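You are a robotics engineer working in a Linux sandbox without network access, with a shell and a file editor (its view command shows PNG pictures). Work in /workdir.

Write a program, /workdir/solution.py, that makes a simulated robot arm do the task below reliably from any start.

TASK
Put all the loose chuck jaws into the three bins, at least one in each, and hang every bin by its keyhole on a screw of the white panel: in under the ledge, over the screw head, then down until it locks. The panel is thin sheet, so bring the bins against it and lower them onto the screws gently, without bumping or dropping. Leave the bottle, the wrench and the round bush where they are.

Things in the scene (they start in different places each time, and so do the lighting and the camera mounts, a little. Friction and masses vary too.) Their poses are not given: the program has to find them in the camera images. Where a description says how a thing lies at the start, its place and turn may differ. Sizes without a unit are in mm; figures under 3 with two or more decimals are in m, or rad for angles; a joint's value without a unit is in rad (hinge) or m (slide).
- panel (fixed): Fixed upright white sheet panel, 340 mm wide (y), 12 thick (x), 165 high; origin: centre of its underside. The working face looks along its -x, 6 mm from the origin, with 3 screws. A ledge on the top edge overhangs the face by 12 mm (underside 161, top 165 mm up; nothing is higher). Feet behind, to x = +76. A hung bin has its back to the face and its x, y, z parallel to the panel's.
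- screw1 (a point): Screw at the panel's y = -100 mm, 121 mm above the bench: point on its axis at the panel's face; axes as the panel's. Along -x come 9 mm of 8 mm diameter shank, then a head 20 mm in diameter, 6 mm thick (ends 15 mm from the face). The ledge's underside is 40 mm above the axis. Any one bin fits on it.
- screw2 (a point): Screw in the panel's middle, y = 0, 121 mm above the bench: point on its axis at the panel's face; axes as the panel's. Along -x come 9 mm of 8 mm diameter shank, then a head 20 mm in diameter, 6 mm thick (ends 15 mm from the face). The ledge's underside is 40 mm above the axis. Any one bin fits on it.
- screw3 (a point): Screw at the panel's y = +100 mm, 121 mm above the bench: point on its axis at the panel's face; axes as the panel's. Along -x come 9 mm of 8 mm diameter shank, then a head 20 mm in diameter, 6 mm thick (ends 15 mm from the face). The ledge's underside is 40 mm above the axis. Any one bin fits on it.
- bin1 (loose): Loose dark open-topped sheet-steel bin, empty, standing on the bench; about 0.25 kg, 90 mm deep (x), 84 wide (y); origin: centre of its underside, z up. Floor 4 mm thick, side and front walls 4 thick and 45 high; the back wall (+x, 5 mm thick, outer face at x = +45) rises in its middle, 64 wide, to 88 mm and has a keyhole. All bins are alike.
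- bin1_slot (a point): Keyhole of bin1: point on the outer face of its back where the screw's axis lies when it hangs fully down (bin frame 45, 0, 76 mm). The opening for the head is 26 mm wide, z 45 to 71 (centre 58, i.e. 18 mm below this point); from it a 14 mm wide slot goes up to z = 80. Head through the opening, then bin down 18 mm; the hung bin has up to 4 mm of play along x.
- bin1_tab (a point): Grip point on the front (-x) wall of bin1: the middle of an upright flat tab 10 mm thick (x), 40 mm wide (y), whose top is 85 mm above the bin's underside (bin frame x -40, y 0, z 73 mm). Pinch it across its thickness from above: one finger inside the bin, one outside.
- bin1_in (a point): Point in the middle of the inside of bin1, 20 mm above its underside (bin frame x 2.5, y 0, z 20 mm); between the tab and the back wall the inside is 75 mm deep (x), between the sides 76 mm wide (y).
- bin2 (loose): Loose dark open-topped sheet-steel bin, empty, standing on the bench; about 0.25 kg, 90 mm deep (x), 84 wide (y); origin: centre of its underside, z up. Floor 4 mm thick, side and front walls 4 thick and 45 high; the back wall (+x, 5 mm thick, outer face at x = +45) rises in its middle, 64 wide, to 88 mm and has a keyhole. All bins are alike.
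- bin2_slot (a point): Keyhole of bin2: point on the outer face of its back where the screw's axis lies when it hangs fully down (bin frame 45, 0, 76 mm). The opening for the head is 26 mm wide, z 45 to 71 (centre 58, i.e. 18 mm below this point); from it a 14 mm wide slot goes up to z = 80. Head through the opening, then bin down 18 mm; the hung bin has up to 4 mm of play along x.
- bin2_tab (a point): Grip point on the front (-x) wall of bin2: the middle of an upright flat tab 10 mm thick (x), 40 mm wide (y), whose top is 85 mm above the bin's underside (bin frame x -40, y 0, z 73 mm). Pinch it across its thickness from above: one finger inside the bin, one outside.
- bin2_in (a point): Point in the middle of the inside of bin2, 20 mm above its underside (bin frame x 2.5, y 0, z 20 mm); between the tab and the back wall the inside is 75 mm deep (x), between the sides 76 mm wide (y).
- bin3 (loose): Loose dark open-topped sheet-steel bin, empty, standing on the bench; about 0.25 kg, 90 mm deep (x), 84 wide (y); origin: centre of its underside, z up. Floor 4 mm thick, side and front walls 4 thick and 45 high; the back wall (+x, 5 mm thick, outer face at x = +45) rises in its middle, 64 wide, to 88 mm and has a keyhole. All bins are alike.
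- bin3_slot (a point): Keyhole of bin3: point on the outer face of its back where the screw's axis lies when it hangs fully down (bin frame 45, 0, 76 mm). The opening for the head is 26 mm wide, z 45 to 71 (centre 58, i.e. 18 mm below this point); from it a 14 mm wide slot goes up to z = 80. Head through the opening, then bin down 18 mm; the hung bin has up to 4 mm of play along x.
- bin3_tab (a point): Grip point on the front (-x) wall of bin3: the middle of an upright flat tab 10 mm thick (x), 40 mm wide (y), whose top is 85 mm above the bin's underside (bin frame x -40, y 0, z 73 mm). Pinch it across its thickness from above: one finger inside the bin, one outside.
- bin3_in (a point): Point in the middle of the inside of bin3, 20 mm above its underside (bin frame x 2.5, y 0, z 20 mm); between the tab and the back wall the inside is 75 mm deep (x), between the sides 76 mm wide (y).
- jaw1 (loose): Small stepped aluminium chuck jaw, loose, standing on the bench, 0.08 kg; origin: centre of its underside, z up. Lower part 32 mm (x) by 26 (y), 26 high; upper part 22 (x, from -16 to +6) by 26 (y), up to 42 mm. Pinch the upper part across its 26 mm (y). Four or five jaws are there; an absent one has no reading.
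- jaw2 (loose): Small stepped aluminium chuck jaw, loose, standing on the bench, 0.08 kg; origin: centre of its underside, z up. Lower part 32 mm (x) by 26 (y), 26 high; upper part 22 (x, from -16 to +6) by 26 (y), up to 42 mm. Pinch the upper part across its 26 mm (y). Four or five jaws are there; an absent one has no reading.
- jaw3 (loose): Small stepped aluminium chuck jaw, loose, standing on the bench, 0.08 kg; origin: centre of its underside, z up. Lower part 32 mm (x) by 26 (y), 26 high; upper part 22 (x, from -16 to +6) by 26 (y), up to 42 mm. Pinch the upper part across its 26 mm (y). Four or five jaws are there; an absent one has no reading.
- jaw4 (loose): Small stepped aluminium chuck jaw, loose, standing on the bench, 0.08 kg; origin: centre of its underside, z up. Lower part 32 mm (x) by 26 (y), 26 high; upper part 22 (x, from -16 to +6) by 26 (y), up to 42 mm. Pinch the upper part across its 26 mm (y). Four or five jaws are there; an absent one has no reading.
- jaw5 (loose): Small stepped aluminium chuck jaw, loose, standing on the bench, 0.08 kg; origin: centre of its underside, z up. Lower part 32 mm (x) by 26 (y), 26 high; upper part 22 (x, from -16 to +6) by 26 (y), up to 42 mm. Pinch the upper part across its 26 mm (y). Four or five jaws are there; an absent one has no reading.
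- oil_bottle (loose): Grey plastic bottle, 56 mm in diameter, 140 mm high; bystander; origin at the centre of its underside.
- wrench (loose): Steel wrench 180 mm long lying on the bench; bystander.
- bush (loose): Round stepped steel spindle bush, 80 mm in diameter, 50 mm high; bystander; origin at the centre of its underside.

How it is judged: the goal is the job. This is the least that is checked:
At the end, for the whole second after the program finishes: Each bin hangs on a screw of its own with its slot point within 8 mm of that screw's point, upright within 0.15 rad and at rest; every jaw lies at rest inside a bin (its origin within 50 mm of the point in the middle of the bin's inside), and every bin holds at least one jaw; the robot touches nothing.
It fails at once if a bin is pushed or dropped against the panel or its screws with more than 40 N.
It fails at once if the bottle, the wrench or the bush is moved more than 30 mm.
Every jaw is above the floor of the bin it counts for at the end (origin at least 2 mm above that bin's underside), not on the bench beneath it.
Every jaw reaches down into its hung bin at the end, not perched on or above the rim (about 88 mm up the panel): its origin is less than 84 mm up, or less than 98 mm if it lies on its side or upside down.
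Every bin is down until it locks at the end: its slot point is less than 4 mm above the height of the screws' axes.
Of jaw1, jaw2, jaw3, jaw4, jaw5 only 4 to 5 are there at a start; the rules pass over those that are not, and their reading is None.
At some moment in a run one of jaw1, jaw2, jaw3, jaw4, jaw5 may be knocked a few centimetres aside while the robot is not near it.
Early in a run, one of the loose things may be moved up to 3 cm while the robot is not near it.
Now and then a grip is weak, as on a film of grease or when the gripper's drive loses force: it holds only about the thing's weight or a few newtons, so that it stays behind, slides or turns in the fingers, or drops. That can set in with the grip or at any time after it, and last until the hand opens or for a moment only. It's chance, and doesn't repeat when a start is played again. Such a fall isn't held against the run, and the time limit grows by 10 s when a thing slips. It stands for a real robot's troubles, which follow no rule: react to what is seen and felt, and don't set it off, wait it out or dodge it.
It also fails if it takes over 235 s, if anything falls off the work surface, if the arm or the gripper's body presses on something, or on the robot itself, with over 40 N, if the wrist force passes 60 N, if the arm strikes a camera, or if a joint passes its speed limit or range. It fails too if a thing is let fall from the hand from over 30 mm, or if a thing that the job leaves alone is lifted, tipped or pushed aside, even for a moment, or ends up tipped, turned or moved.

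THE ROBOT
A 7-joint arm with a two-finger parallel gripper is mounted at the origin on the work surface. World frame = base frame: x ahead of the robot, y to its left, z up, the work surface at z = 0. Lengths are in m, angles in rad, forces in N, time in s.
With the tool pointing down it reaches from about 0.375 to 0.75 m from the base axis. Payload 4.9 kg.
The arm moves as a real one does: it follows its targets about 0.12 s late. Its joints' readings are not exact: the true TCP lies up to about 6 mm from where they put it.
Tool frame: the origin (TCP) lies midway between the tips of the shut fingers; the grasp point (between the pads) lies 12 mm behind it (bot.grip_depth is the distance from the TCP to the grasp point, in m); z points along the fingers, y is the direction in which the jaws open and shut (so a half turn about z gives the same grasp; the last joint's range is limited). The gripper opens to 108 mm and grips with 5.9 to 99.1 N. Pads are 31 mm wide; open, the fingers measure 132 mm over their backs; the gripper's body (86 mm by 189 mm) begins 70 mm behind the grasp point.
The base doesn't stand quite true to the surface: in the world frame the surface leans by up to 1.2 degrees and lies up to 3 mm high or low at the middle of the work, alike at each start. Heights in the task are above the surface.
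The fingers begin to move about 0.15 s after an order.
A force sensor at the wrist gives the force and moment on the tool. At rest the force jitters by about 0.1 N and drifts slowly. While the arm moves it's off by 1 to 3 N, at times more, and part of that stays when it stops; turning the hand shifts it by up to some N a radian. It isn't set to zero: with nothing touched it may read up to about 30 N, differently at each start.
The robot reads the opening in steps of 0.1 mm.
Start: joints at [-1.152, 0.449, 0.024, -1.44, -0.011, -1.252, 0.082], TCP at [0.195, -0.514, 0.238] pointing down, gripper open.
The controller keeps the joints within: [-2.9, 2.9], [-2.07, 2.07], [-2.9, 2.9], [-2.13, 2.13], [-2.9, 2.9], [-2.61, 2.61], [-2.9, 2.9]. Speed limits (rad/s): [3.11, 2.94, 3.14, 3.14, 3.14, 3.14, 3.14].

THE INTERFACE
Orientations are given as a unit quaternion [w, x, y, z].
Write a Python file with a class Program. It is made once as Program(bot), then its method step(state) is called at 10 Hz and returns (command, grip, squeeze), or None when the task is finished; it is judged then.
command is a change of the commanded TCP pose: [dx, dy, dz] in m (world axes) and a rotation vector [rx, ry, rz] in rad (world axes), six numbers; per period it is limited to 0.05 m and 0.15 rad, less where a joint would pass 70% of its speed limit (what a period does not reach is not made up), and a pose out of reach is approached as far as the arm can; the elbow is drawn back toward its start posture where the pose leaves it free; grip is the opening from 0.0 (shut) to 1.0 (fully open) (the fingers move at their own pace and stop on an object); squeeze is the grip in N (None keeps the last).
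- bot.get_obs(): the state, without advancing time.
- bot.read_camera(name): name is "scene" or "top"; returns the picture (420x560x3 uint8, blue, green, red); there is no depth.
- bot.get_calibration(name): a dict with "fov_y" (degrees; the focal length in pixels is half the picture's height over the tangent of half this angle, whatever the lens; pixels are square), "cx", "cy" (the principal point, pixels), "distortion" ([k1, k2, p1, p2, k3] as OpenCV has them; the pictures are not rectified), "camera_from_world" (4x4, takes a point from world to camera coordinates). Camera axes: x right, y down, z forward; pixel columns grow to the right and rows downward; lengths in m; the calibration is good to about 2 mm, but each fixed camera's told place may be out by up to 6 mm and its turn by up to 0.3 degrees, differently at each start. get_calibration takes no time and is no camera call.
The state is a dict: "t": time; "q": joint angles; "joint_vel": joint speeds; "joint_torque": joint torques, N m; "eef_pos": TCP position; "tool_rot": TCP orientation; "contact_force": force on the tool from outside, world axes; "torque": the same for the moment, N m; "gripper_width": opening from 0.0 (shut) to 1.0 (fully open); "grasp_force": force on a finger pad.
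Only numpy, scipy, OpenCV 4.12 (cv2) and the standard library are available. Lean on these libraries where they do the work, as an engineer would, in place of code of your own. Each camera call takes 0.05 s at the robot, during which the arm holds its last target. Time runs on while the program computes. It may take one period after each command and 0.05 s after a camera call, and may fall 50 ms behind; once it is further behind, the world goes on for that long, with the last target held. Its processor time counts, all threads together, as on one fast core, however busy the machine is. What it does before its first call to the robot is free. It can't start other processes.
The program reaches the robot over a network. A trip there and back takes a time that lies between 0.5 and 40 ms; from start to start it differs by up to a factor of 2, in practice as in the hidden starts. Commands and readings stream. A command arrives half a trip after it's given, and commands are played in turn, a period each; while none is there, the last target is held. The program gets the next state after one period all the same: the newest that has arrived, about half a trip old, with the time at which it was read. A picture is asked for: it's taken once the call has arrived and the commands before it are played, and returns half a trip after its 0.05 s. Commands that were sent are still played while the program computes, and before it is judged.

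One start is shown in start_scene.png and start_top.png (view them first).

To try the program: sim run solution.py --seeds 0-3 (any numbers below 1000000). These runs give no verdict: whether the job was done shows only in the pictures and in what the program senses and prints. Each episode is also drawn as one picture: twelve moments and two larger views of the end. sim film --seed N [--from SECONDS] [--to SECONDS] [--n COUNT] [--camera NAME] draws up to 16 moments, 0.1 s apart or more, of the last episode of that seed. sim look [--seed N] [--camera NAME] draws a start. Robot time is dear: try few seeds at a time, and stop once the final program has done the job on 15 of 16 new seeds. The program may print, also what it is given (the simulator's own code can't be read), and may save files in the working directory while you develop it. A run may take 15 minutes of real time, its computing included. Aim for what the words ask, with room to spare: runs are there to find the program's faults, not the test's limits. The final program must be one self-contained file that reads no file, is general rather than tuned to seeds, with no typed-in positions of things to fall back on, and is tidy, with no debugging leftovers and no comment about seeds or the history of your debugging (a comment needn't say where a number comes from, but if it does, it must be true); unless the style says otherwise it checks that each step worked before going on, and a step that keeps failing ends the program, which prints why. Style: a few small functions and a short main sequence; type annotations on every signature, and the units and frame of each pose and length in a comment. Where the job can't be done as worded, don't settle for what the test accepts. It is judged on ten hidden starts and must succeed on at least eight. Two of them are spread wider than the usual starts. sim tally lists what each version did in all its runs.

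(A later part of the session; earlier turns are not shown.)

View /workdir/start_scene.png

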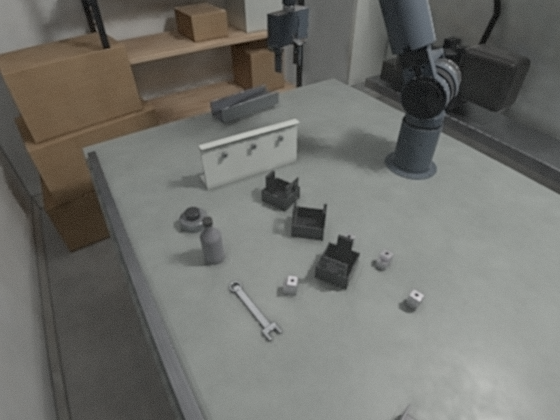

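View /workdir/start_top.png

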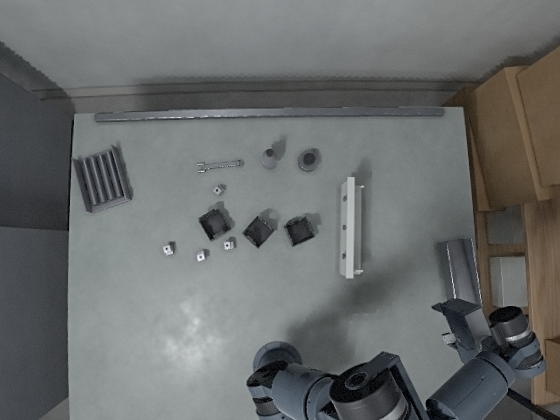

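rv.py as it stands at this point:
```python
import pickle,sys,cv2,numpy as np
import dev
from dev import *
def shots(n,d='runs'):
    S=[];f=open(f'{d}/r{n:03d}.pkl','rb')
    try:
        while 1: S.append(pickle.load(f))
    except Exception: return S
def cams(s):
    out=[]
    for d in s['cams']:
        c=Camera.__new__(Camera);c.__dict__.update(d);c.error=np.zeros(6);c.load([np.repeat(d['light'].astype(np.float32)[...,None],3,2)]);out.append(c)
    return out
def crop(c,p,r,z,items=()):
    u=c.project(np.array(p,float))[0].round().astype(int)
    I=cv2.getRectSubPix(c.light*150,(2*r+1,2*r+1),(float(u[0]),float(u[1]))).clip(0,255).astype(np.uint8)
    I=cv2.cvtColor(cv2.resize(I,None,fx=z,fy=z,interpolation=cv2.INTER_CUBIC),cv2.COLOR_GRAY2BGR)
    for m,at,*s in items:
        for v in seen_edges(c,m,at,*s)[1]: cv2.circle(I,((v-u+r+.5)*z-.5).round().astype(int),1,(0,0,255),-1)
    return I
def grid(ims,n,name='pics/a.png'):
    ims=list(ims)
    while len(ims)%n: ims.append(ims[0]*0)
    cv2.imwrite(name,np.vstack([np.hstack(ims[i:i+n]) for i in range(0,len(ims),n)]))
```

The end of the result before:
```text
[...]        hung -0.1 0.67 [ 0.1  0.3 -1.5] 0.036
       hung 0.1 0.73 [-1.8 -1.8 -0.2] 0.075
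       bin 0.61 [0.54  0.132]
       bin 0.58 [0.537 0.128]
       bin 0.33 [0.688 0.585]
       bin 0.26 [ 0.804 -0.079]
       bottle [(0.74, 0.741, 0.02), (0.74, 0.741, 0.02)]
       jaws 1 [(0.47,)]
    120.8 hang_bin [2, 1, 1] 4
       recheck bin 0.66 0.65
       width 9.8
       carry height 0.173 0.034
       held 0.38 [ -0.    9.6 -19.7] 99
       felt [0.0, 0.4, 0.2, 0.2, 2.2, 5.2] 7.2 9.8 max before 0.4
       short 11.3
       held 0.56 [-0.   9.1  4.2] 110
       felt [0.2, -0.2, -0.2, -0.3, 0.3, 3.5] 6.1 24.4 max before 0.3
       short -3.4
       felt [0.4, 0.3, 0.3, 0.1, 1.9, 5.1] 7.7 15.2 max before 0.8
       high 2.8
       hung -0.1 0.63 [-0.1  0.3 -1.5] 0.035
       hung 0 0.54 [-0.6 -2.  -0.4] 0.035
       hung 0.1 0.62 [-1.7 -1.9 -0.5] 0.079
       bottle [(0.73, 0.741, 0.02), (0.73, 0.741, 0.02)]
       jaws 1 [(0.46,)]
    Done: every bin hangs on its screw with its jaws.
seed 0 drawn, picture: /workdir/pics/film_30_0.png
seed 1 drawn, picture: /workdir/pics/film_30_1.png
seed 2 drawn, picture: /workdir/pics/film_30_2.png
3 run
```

```bash
cd /workdir; python3 - <<'E'
from rv import *
ims=[]
S=shots(2);C=cams(S[-1]);ims+=[crop(c,[.42,-.31,.08],42,5) for c in C]
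S=shots(1);C=cams([s for s in S if s['n']==2 and s['t']<147][-1]);ims+=[crop(c,[.51,.2,.03],42,5) for c in C]
C=cams(S[-1]);ims+=[crop(c,[.41,-.26,.08],42,5) for c in C]
S=shots(3);C=cams([s for s in S if s['n']==2 and s['t']<121][-1]);b=refine(C,BIN,search(C,BIN,turns([.54,.13],36),.02,.003)[1]);ims+=[crop(c,[.54,.13,.03],42,5,[(BIN,b)]) for c in C]
for s in S:
    if s['n']==1 and s['w']<.012: ims.append(crop(cams(s)[0],s['at'][:3,3],42,5))
grid(ims,4)
for n in(1,2,3):
    L=shots(n,'logs');d=np.array([[polar(a)[3],st['q'][6]+polar(a)[3],st['q'][2],st['q'][3]] for st,t,a in L]);print(d.min(0).round(2),d.max(0).round(2))
E
```

View /workdir/pics/a.png

```text
[-2.29 -0.1  -0.47 -2.1 ] [ 2.12  0.31  0.35 -1.19]
[-2.29 -0.14 -0.47 -1.97] [ 2.08  0.31  0.42 -1.01]
[-2.36 -0.06 -0.34 -2.08] [ 1.23  0.31  0.4  -1.01]
```

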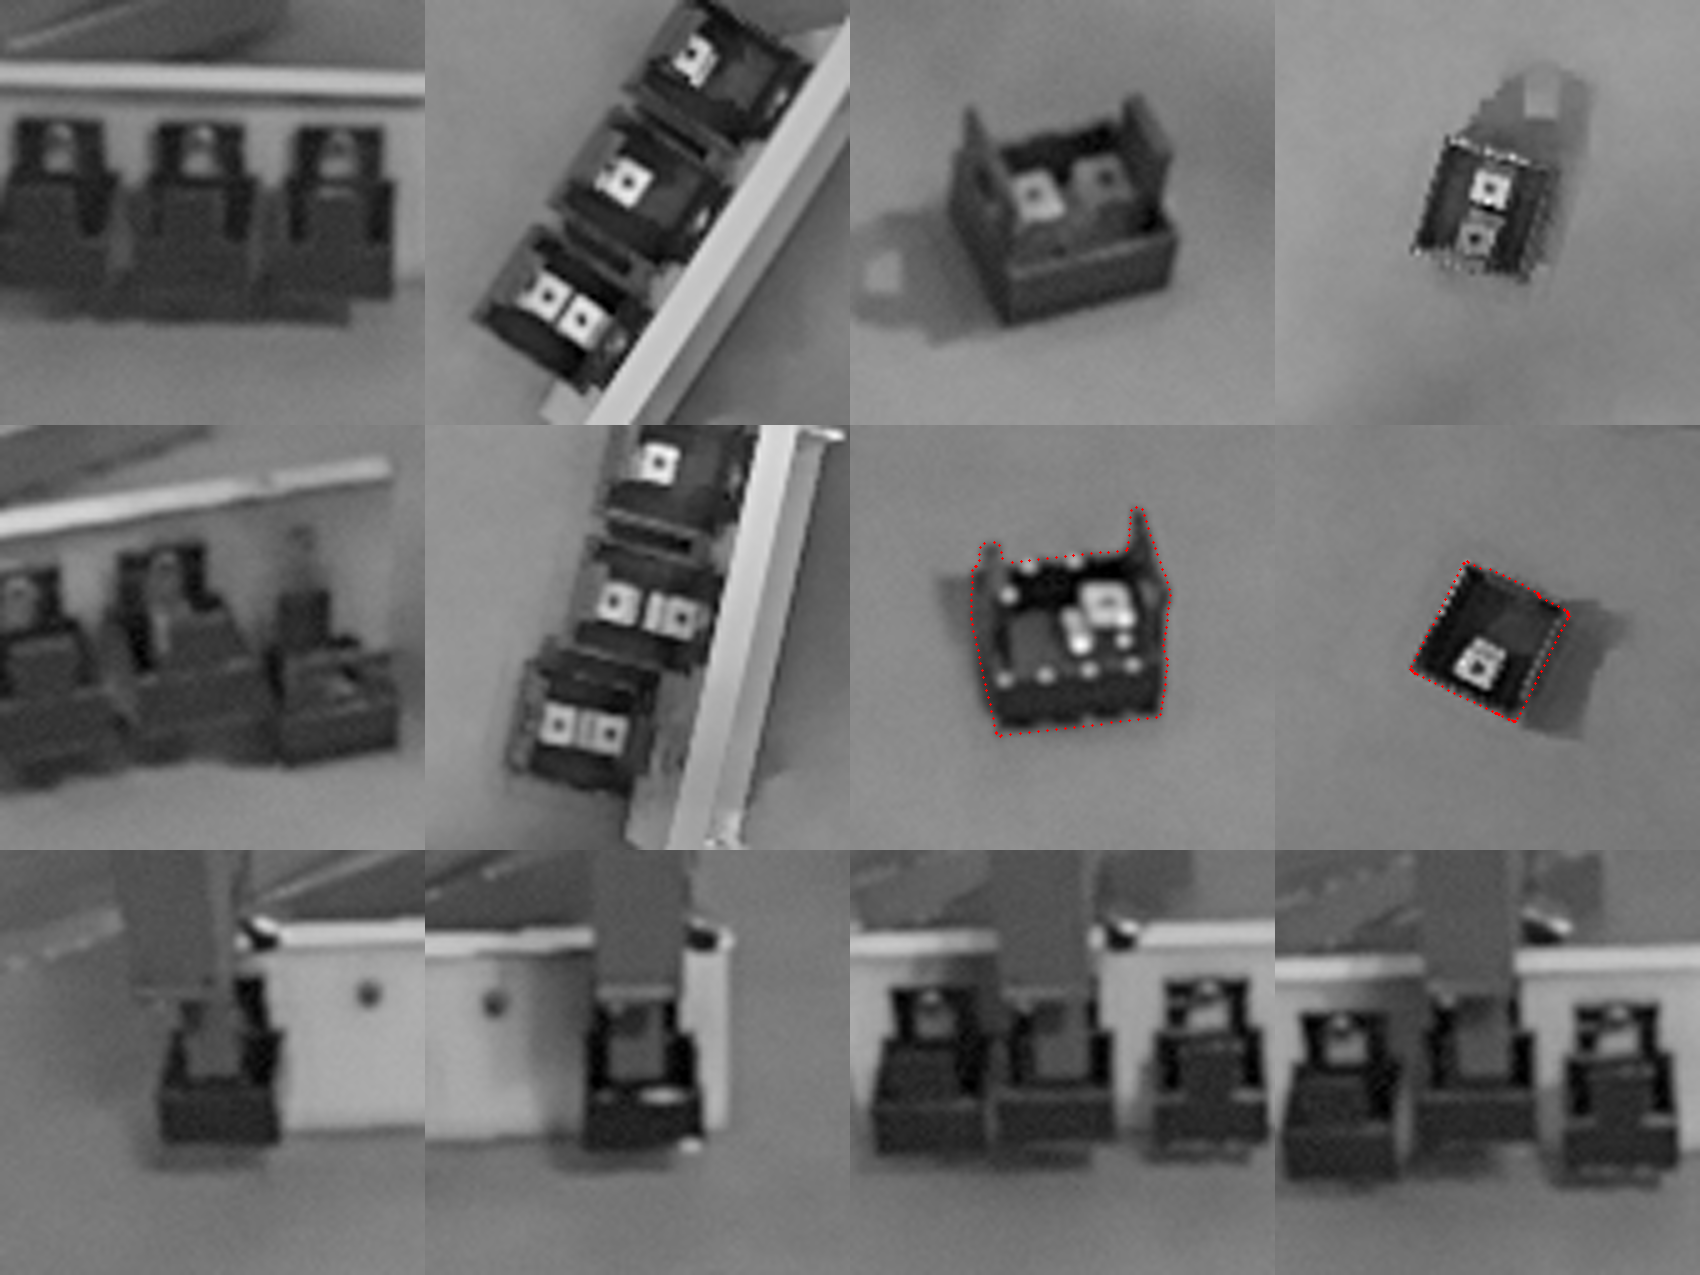

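```bash
cd /workdir; export OMP_NUM_THREADS=1 OPENBLAS_NUM_THREADS=1; cat > t9.py <<'E'
from rv import *
for n in map(int,sys.argv[1:]):
    S=shots(n);V=cams(S[-1])[0].view;print('run',n)
    for s in S:
        if s['n']==1 and s['w']>.03:
            c=cams(s)[0];c.view=V;g=s['w']*500;H=s['at']
            F=dark_model(boxes((-14.5,14.5,g,g+11,0,45),(-14.5,14.5,-g-11,-g,0,45)),2*MM)
            scr=[(np.vstack([BODY,boxes((-16,16,g-1,g+13,45,82),(-16,16,-g-13,-g+1,45,82))]),H)]
            m=match(c,F,H,1.5,scr,2);e=m.misfit(H)
            if len(e)<40: continue
            d=least_squares(lambda s:soften(e+m.weight*(m.normal@s)),[0,0]).x
            print(polar(H).round(2),len(e),(d*norm(c.eye(H))/339*1e3).round(1),round(score([c],F,H,scr),2))
E
python3 t9.py 1 2 3
cat > t10.py <<'E'
from rv import *
import io,contextlib
from multiprocessing import Pool
def f(i):
  with contextlib.redirect_stdout(io.StringIO()):
    d=pickle.load(open(f'data/g{i:02d}.pkl','rb'))
    C=[Camera(d['cal'][c]) for c in('scene','top')]
    for c,n in zip(C,('scene','top')): c.load(d['im'][n][:2])
    sc=Scene(*align(C,[],[(LEDGE,find_panel(C))],slack=8))
    find_bins(C,sc)
    sc.panel=align(C,[],[(LEDGE,sc.panel)]+[(BIN,b.at) for b in sc.bins],slack=2)[0]
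    out=[]
    for b in sc.bins:
        scr=[(BIN_BULK,o.at) for o in sc.bins if o is not b]
        A=[refine(C,BIN,b.at@flat(yaw=k*np.pi/2),screens=scr) for k in range(4)]
        out.append(' '.join(f'{score(C[:1],BIN,a,scr):.2f}/{score(C[1:],BIN,a,scr):.2f}' for a in A))
  print(i,' | '.join(out))
Pool(4).map(f,range(20))
E
python3 t10.py | sort -n
```

```text
run 1
[ 0.47 -0.32  0.2   0.82] 121 [-0.  -0.6] 0.73
[ 0.62 -0.05  0.19  0.65] 99 [-0.5 -1.6] 0.54
[ 0.54  0.54  0.2  -0.35] 111 [0.4 0.1] 0.82
[ 0.45  0.5   0.1  -0.07] 103 [0.7 1. ] 0.79
[ 0.45  0.5   0.1  -0.07] 102 [1.  1.5] 0.78
[ 0.45  0.51  0.1  -0.06] 102 [1.1 1.3] 0.79
[0.68 0.62 0.1  0.52] 76 [ 1.1 -0.2] 0.82
[0.52 0.83 0.1  0.62] 75 [3.  0.8] 0.77
[0.6  0.53 0.1  1.08] 65 [1.3 0.1] 0.78
[ 0.64 -0.01  0.15  0.51] 113 [-0.2 -0.8] 0.72
[ 0.59  0.33  0.15 -2.14] 70 [-0.4 -0.1] 0.45
[ 0.48  0.04  0.15 -0.17] 78 [-0.5  0.4] 0.76
[ 0.58  0.34  0.15 -2.2 ] 86 [ 0.1 -0.6] 0.81
run 2
[ 0.47 -0.32  0.2   0.82] 121 [ 0.4 -1. ] 0.77
[ 0.62 -0.05  0.19  0.65] 116 [-0.4 -1.6] 0.73
[ 0.54  0.54  0.2  -0.35] 112 [0.5 0.1] 0.8
[ 0.69  0.53  0.1  -0.3 ] 88 [-0.3  0.4] 0.8
[0.63 0.75 0.1  0.32] 84 [2.5 1.1] 0.73
[0.47 0.45 0.1  1.46] 61 [0.9 0.3] 0.77
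[0.47 1.   0.1  1.1 ] 44 [5.8 1.5] 0.49
[ 0.48 -0.05  0.15  0.86] 104 [-0.4  0. ] 0.77
[0.7  0.26 0.15 0.54] 99 [-1.2 -1. ] 0.75
[0.55 0.21 0.15 0.85] 102 [0.4 0.2] 0.78
run 3
[ 0.47 -0.32  0.2   0.82] 121 [ 0. -0.] 0.68
[ 0.62 -0.05  0.19  0.65] 118 [-0.1 -1.1] 0.61
[ 0.54  0.54  0.2  -0.35] 110 [0.1 0.7] 0.71
[ 0.53  0.64  0.1  -0.06] 118 [1.3 2. ] 0.51
[ 0.6   0.64  0.1  -0.14] 92 [0.5 2.1] 0.6
[0.46 0.56 0.1  0.26] 104 [1.9 3. ] 0.64
[ 0.68  0.26  0.15 -2.36] 99 [-0.2  0.5] 0.69
[0.43 0.32 0.15 0.68] 111 [0.7 1.8] 0.73
[ 0.5  -0.11  0.15 -0.3 ] 57 [-0.7  0.9] 0.67
[ 0.59  0.2   0.15 -2.2 ] 93 [0.1 1.4] 0.7
0 0.70/0.72 0.47/0.48 0.63/0.71 0.52/0.41 | 0.69/0.71 0.49/0.53 0.65/0.69 0.40/0.49 | 0.70/0.54 0.47/0.52 0.61/0.52 0.44/0.53
1 0.74/0.63 0.55/0.55 0.64/0.62 0.47/0.57 | 0.75/0.56 0.48/0.35 0.68/0.55 0.52/0.31 | 0.75/0.30 0.45/0.34 0.55/0.28 0.51/0.31
2 0.79/0.74 0.60/0.61 0.74/0.72 0.54/0.60 | 0.79/0.70 0.55/0.49 0.59/0.63 0.54/0.47 | 0.79/0.65 0.53/0.55 0.74/0.60 0.56/0.56
3 0.71/0.69 0.43/0.56 0.40/0.70 0.46/0.52 | 0.71/0.55 0.47/0.33 0.66/0.54 0.43/0.36 | 0.72/0.56 0.47/0.45 0.66/0.50 0.53/0.46
4 0.64/0.67 0.53/0.65 0.58/0.60 0.50/0.64 | 0.60/0.71 0.34/0.54 0.54/0.68 0.40/0.49 | 0.68/0.40 0.43/0.21 0.62/0.39 0.34/0.37
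5 0.65/0.63 0.35/0.56 0.41/0.61 0.35/0.57 | 0.73/0.68 0.43/0.50 0.48/0.66 0.44/0.49 | 0.68/0.63 0.57/0.55 0.55/0.62 0.57/0.53
6 0.73/0.58 0.48/0.54 0.67/0.55 0.45/0.55 | 0.73/0.63 0.49/0.45 0.59/0.63 0.43/0.47 | 0.70/0.58 0.46/0.42 0.63/0.56 0.56/0.41
7 0.61/0.67 0.43/0.55 0.56/0.70 0.39/0.58 | 0.68/0.65 0.60/0.53 0.58/0.66 0.56/0.48 | 0.63/0.61 0.38/0.42 0.38/0.61 0.42/0.45
8 0.71/0.66 0.40/0.58 0.45/0.64 0.40/0.58 | 0.67/0.60 0.44/0.36 0.58/0.60 0.43/0.38 | 0.74/0.57 0.47/0.46 0.62/0.53 0.49/0.45
9 0.73/0.75 0.42/0.56 0.59/0.74 0.39/0.53 | 0.72/0.56 0.38/0.34 0.49/0.55 0.38/0.35 | 0.74/0.64 0.59/0.53 0.73/0.64 0.50/0.54
10 0.70/0.58 0.39/0.38 0.65/0.55 0.45/0.38 | 0.60/0.71 0.38/0.53 0.48/0.68 0.36/0.55 | 0.73/0.56 0.52/0.49 0.61/0.54 0.48/0.49
11 0.72/0.68 0.48/0.61 0.65/0.66 0.39/0.61 | 0.77/0.56 0.54/0.57 0.53/0.55 0.48/0.50 | 0.63/0.52 0.40/0.45 0.42/0.50 0.39/0.46
12 0.70/0.68 0.44/0.46 0.63/0.67 0.44/0.45 | 0.75/0.60 0.49/0.46 0.69/0.56 0.55/0.46 | 0.54/0.61 0.41/0.41 0.42/0.57 0.34/0.44
13 0.72/0.66 0.50/0.54 0.63/0.66 0.44/0.55 | 0.76/0.56 0.53/0.42 0.66/0.53 0.55/0.42 | 0.72/0.47 0.47/0.41 0.67/0.49 0.39/0.39
14 0.70/0.59 0.48/0.49 0.50/0.57 0.49/0.47 | 0.73/0.51 0.48/0.39 0.62/0.49 0.47/0.44 | 0.70/0.56 0.47/0.44 0.66/0.53 0.41/0.46
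15 0.66/0.59 0.39/0.56 0.55/0.54 0.38/0.55 | 0.66/0.58 0.45/0.46 0.47/0.54 0.43/0.43 | 0.70/0.42 0.47/0.34 0.63/0.39 0.45/0.35
16 0.70/0.64 0.56/0.35 0.63/0.60 0.50/0.35 | 0.73/0.57 0.44/0.51 0.66/0.58 0.53/0.53 | 0.71/0.52 0.46/0.42 0.59/0.53 0.43/0.46
17 0.76/0.72 0.49/0.55 0.59/0.69 0.49/0.56 | 0.71/0.75 0.42/0.57 0.45/0.71 0.41/0.53 | 0.75/0.53 0.46/0.42 0.70/0.48 0.58/0.44
18 0.68/0.67 0.44/0.48 0.53/0.60 0.41/0.52 | 0.66/0.63 0.40/0.57 0.62/0.61 0.48/0.53 | 0.68/0.59 0.45/0.53 0.57/0.61 0.44/0.53
19 0.75/0.60 0.50/0.51 0.69/0.58 0.46/0.50 | 0.66/0.58 0.47/0.53 0.46/0.57 0.46/0.49 | 0.62/0.55 0.48/0.49 0.65/0.53 0.45/0.48
```

```bash
cd /workdir; export OMP_NUM_THREADS=1 OPENBLAS_NUM_THREADS=1; cat > fk.py <<'E'
from rv import *
def fk(q,g):
    T=np.eye(4)
    for i,(a,s) in enumerate(((2,1),(1,1),(2,1),(1,-1),(2,1),(1,-1),(2,1))):
        T=T@pose(g[3*i:3*i+3],np.eye(3)[a]*s*q[i])
    return T@pose(g[21:24],g[24:27])
def tool(st): return pose(st['eef_pos'],Rotation.from_quat(np.roll(st['tool_rot'],-1)).as_rotvec())
if __name__=='__main__':
    L=[l[0] for l in shots(1,'logs')[::25]]
    def r(g): return np.concatenate([(fk(s['q'],g)-tool(s))[:3].ravel() for s in L]+[g*1e-4])
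    x=least_squares(r,np.zeros(27)+.01);print(x.x.round(4).reshape(-1,3),abs(x.fun).max());np.save('g.npy',x.x)
E
python3 fk.py
cat > t11.py <<'E'
from fk import *
import io,contextlib
G=np.load('g.npy');B0=BENCH.copy()
def fmatch(c,H,w):
    g=w*500
    F=dark_model(boxes((-14.5,14.5,g,g+11,0,45),(-14.5,14.5,-g-11,-g,0,45)),3*MM)
    scr=[(np.vstack([BODY,boxes((-16,16,g-1,g+13,45,82),(-16,16,-g-13,-g+1,45,82))]),H)]
    m=match(c,F,H,1.5,scr,6 if w>.1 else 2);m.g=g*MM
    return m if len(m.points)>45 else None
def objs(C):
  with contextlib.redirect_stdout(io.StringIO()):
    sc=Scene(*align(C,[],[(LEDGE,find_panel(C))],slack=8));find_bins(C,sc)
    sc.panel=align(C,[],[(LEDGE,sc.panel)]+[(BIN,b.at) for b in sc.bins],slack=2)[0];survey(C,sc)
    T=[(LEDGE,sc.panel)]+[(BIN,max([refine(C,BIN,b.at@flat(yaw=k*np.pi)) for k in(0,1)],key=lambda a:score(C,BIN,a))) for b in sc.bins]+[(j.model,j.at) for j in sc.jaws]
    P=align(C,[],T);return P,[[match(c,m,at,1.5) for c in C] for (m,_),at in zip(T,P)]
data=[]
for f in('p1','p2'):
    d=pickle.load(open(f'data/{f}.pkl','rb'));C=[Camera(d['cal'][c]) for c in('scene','top')]
    for c,n in zip(C,('scene','top')): c.load(d['shots'][0][1][n])
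    F=[]
    for st,im in d['shots'][2:]:
        c=Camera(d['cal']['scene']);c.load(im['scene']);m=fmatch(c,inv(BENCH)@tool(st)@FLIP,.108)
        if m and len(m.points)>55:F.append((m,st['q']))
    data.append((C,*objs(C),F))
for n in map(int,sys.argv[1:]):
    S=shots(n);L=shots(n,'logs');V=cams(S[-1])[0].view;F=[]
    C=cams(S[3])
    for c in C:c.view=c.told
    for s in S:
        if s['n']==1 and s['w']>.03:
            st=min(L,key=lambda l:abs(l[0]['t']-s['t']))[0]
            if abs(st['t']-s['t'])>.01: continue
            c=cams(s)[0];c.view=V;m=fmatch(c,s['at'],s['w'])
            if m:F.append((m,st['q']))
    data.append((C,*objs(C),F))
# touches: reported q unknown for some, so use logged ones
TQ=[]
for f in('p0','p1'):
    L=pickle.load(open(f'data/{f}.pkl','rb'))['log'];f0=L[0]['contact_force'][2];on=False
    for s in L:
        hit=s['contact_force'][2]-f0>2.5 and s['eef_pos'][2]<.005
        if hit and not on: TQ.append((s['q'],s['gripper_width']*.054+.009))
        on=hit
print(len(TQ))
NP=18
def plane(x): return B0@pose((0,0,x[7]*MM),(x[8]*.003,x[9]*.003,0))
def true(q,x): return fk(q+x[:7]*.003,G)@FLIP
def run(d,x,y):
    C,P,M,F=d;Bt=plane(x);w,gi,go,tip,taper,taperw,ox,oy=x[10:18]*MM
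    V=[pose(.0033*v[:3],.003*v[3:])@c.told@inv(B0) for c,v in zip(C,y[:12].reshape(2,6))];out=[];fin=[]
    for at,ms,v3 in zip(P,M,y[12:].reshape(-1,3)):
        at=Bt@at@flat(v3[0]*MM,v3[1]*MM,0,v3[2]*.01);out+=[m.misfit(at,v) for m,v in zip(ms,V)]
    for m,q in F:
        p=m.points.copy()
        p[:,0]+=np.sign(p[:,0])*(abs(p[:,0])>.0144)*(w+taperw*p[:,2]/.045)+ox
        p[:,1]+=np.sign(p[:,1])*np.where(abs(p[:,1])>m.g+.0055,go+taper*p[:,2]/.045,gi)+oy
        p[:,2]+=tip
        fin.append(Match(m.camera,p,m.pixels,m.normal,m.weight).misfit(true(q,x),V[0]))
    return out,fin
def touch(x): return np.array([apply(inv(plane(x))@true(q,x),[[a,b,0] for a in(-.015,.015) for b in(-w,w)])[:,2].min()/MM for q,w in TQ])
idx=np.cumsum([NP]+[12+3*len(d[1]) for d in data])
def parts(x,sc):
    pl=[(-.2+9.7*(X-.5))-apply(inv(B0)@plane(x),[X,Y,0])[2]/MM for X,Y in((.35,0),(.7,0),(.5,.4),(.5,-.35))]
    R=[np.r_[x[:7]*.7,x[10:18]*.3,touch(x)/.25,np.array(pl)/2]]
    for d,a,b in zip(data,idx,idx[1:]):
        o,f=run(d,x,x[a:b]);R.append(np.r_[.3*soften(np.concatenate(o+f),sc),x[a:a+12]])
    return R
x=np.zeros(idx[-1]);R=parts(x,1);sp=np.zeros((sum(map(len,R)),len(x)),bool);sp[:,:NP]=1;k=len(R[0])
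for r,a,b in zip(R[1:],idx,idx[1:]): sp[k:k+len(r),a:b]=1;k+=len(r)
from scipy.optimize._numdiff import approx_derivative,group_columns
gc=group_columns(sp)
for sc in(5,.5):
    f=lambda x:np.concatenate(parts(x,sc))
    r=least_squares(f,x,jac=lambda x:approx_derivative(f,x,'2-point',abs_step=1e-4,sparsity=(sp,gc)).toarray(),max_nfev=15);x=r.x
sd=np.sqrt(np.diag(inv(r.jac.T@r.jac)))
print('dq mrad',(x[:7]*3).round(1),(sd[:7]*3).round(1),'plane',x[7:10].round(2),'shape w,gi,go,tip,taper,taperw,ox,oy',x[10:18].round(2),sd[10:18].round(2));print('touch',touch(x).round(2));np.save('x.npy',x[:NP])
for d,a,b in zip(data,idx,idx[1:]):
    print(x[a:a+12].round(1))
    for e,(m,q) in zip(run(d,x,x[a:b])[1],d[3]):
        s=least_squares(lambda s:soften(e+m.weight*(m.normal@s)),[0,0]).x;H=fk(q,G)@FLIP;p=polar(H)
        print('  ',p.round(2),(s*2.5).round(1),'err rtz',(flat(yaw=-p[1])[:3,:3]@(true(q,x)-H)[:3,3]*1e3).round(1))
E
time python3 t11.py 1 2 3
```

```text
[[ 0.     -0.      0.1465]
 [-0.      0.0416  0.1465]
 [ 0.      0.0416  0.2301]
 [-0.     -0.0363  0.2301]
 [-0.     -0.0363  0.1825]
 [ 0.     -0.0252  0.1824]
 [-0.     -0.0252  0.177 ]
 [-0.     -0.      0.177 ]
 [ 0.      0.      3.1416]] 0.0003141592653336439
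8
dq mrad [-6.1 -1.5  4.6  4.8 -1.9  0.5 -2.4] [1.8 1.2 2.1 1.7 2.4 2.5 2.8] plane [-0.65  0.36 -1.09] shape w,gi,go,tip,taper,taperw,ox,oy [ 0.61  0.14 -0.44  0.93  1.84 -0.34  0.04  0.07] [0.28 0.12 0.17 0.78 0.4  0.65 0.24 0.16]
touch [-0.07 -0.1   0.    0.16  0.11  0.04 -0.03 -0.04]
[ 0.4 -1.1  0.3  0.4  1.1 -0.6 -0.2 -0.7 -0.3  0.6 -0.2  0.2]
   [ 0.44 -0.28  0.2   0.68] [0.2 0.1] err rtz [ 3.4 -0.9  2.2]
   [ 0.62 -0.24  0.2   0.65] [-0.   0.3] err rtz [ 3.  -1.7  2.6]
   [ 0.7 -0.   0.2  0.6] [-0.2  0. ] err rtz [ 2.6 -2.4  2.8]
   [0.4  0.13 0.16 0.57] [-0.1 -0. ] err rtz [ 3.6 -0.7  1.9]
   [0.47 0.56 0.14 0.14] [ 0.1 -0.4] err rtz [ 3.7 -0.9  2.1]
   [ 0.47  0.56  0.14 -1.16] [ 0.1 -0.3] err rtz [ 3.5 -0.8  1.8]
   [ 0.62  0.75  0.14 -0.35] [-0.1 -0.4] err rtz [ 3.3 -1.5  2.4]
   [ 0.47  1.01  0.14 -0.81] [ 0.6 -0.4] err rtz [ 3.6 -0.8  2. ]
[-0.5  0.5 -0.2  0.2 -0.5  1.4  0.3 -0.1 -0.2  0.2  0.1  0.2]
   [ 0.44 -0.28  0.2   0.68] [ 0.3 -0.1] err rtz [ 3.4 -0.9  2.2]
   [ 0.62 -0.24  0.2   0.65] [ 0.1 -0.2] err rtz [ 3.  -1.7  2.6]
   [ 0.7 -0.   0.2  0.6] [-0.1 -0.2] err rtz [ 2.6 -2.4  2.8]
   [0.4  0.13 0.16 0.57] [-0.3  0.3] err rtz [ 3.6 -0.7  1.9]
   [0.65 0.39 0.16 0.41] [-0.1 -0.6] err rtz [ 3.1 -1.8  2.6]
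   [ 0.65  0.4   0.16 -2.59] [ 0.1 -0.4] err rtz [ 2.9 -1.7  2.2]
   [0.47 0.56 0.14 0.14] [-0.2  0. ] err rtz [ 3.7 -0.9  2.1]
   [ 0.47  0.56  0.14 -1.16] [ 0.2 -0. ] err rtz [ 3.5 -0.8  1.8]
   [ 0.62  0.75  0.14 -0.35] [0.1 0. ] err rtz [ 3.3 -1.5  2.4]
   [ 0.47  1.01  0.14 -0.81] [-0.1  0.5] err rtz [ 3.6 -0.8  2. ]
[ 0.   0.8  0.9 -0.5 -0.3 -0.2 -1.   0.6  0.3 -0.8 -1.3 -0.2]
   [ 0.62 -0.05  0.19  0.64] [-0.1 -0.2] err rtz [ 3.1 -1.7  2.7]
   [ 0.54  0.55  0.19 -0.35] [-0.  -0.2] err rtz [ 3.3 -1.2  2.4]
   [ 0.45  0.5   0.09 -0.08] [-0.2 -0.1] err rtz [ 3.8 -0.5  1.7]
   [ 0.45  0.51  0.09 -0.07] [0.1 0.4] err rtz [ 3.7 -0.5  1.6]
   [ 0.45  0.51  0.09 -0.06] [0.1 0.2] err rtz [ 3.7 -0.5  1.6]
   [0.68 0.63 0.09 0.52] [ 0.3 -0.7] err rtz [ 3.3 -1.9  2.5]
   [0.52 0.84 0.09 0.62] [-0.1 -0.3] err rtz [ 3.8 -0.8  2. ]
   [ 0.64 -0.01  0.15  0.5 ] [0.1 0.5] err rtz [ 3.2 -1.6  2.4]
   [ 0.59  0.34  0.14 -2.14] [-0.7  0.3] err rtz [ 3.3 -1.3  2.2]
   [ 0.48  0.04  0.15 -0.18] [0.1 1. ] err rtz [ 3.6 -0.8  2.1]
   [ 0.58  0.34  0.14 -2.2 ] [-0.  -0.4] err rtz [ 3.2 -1.2  1.9]
[ 0.4 -1.3  0.2  0.3  0.8 -0.7 -0.1 -0.7 -0.3  0.6 -0.2  0.2]
   [ 0.62 -0.05  0.19  0.64] [ 0.1 -0. ] err rtz [ 3.1 -1.7  2.7]
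   [ 0.54  0.55  0.19 -0.35] [-0.1 -0.3] err rtz [ 3.3 -1.2  2.4]
   [ 0.69  0.53  0.09 -0.3 ] [ 0. -0.] err rtz [ 3.2 -1.9  2.4]
   [0.63 0.75 0.09 0.32] [ 0.6 -0.3] err rtz [ 3.5 -1.5  2.4]
   [ 0.48 -0.04  0.15  0.86] [-0.1  0.1] err rtz [ 3.4 -0.7  1.7]
   [0.7  0.26 0.14 0.54] [-0.4 -0.2] err rtz [ 3.  -2.3  2.8]
   [0.55 0.21 0.14 0.85] [0.3 0.2] err rtz [ 3.5 -1.1  2.3]
[ 0.7  0.8  0.7 -0.9  0.7 -0.4  0.1 -0.8 -0.8  0.8 -0.2  0.4]
   [ 0.62 -0.05  0.19  0.64] [ 0.  -0.1] err rtz [ 3.1 -1.7  2.7]
   [ 0.54  0.55  0.19 -0.35] [-0.3 -0.5] err rtz [ 3.3 -1.2  2.4]
   [ 0.53  0.64  0.09 -0.06] [ 0.1 -0.2] err rtz [ 3.7 -0.9  1.9]
   [ 0.6   0.64  0.09 -0.14] [-0.1  0.1] err rtz [ 3.5 -1.3  2.1]
   [0.46 0.56 0.09 0.25] [0.2 0.8] err rtz [ 3.7 -0.5  1.6]
   [ 0.68  0.26  0.14 -2.36] [0.2 0.3] err rtz [ 2.8 -1.8  2.1]
   [0.43 0.32 0.14 0.68] [-0.   0.6] err rtz [ 3.7 -0.7  2.1]
   [ 0.59  0.2   0.14 -2.21] [0.  0.8] err rtz [ 3.1 -1.2  1.9]

real	0m33.439s
user	0m33.130s
sys	0m0.284s
```

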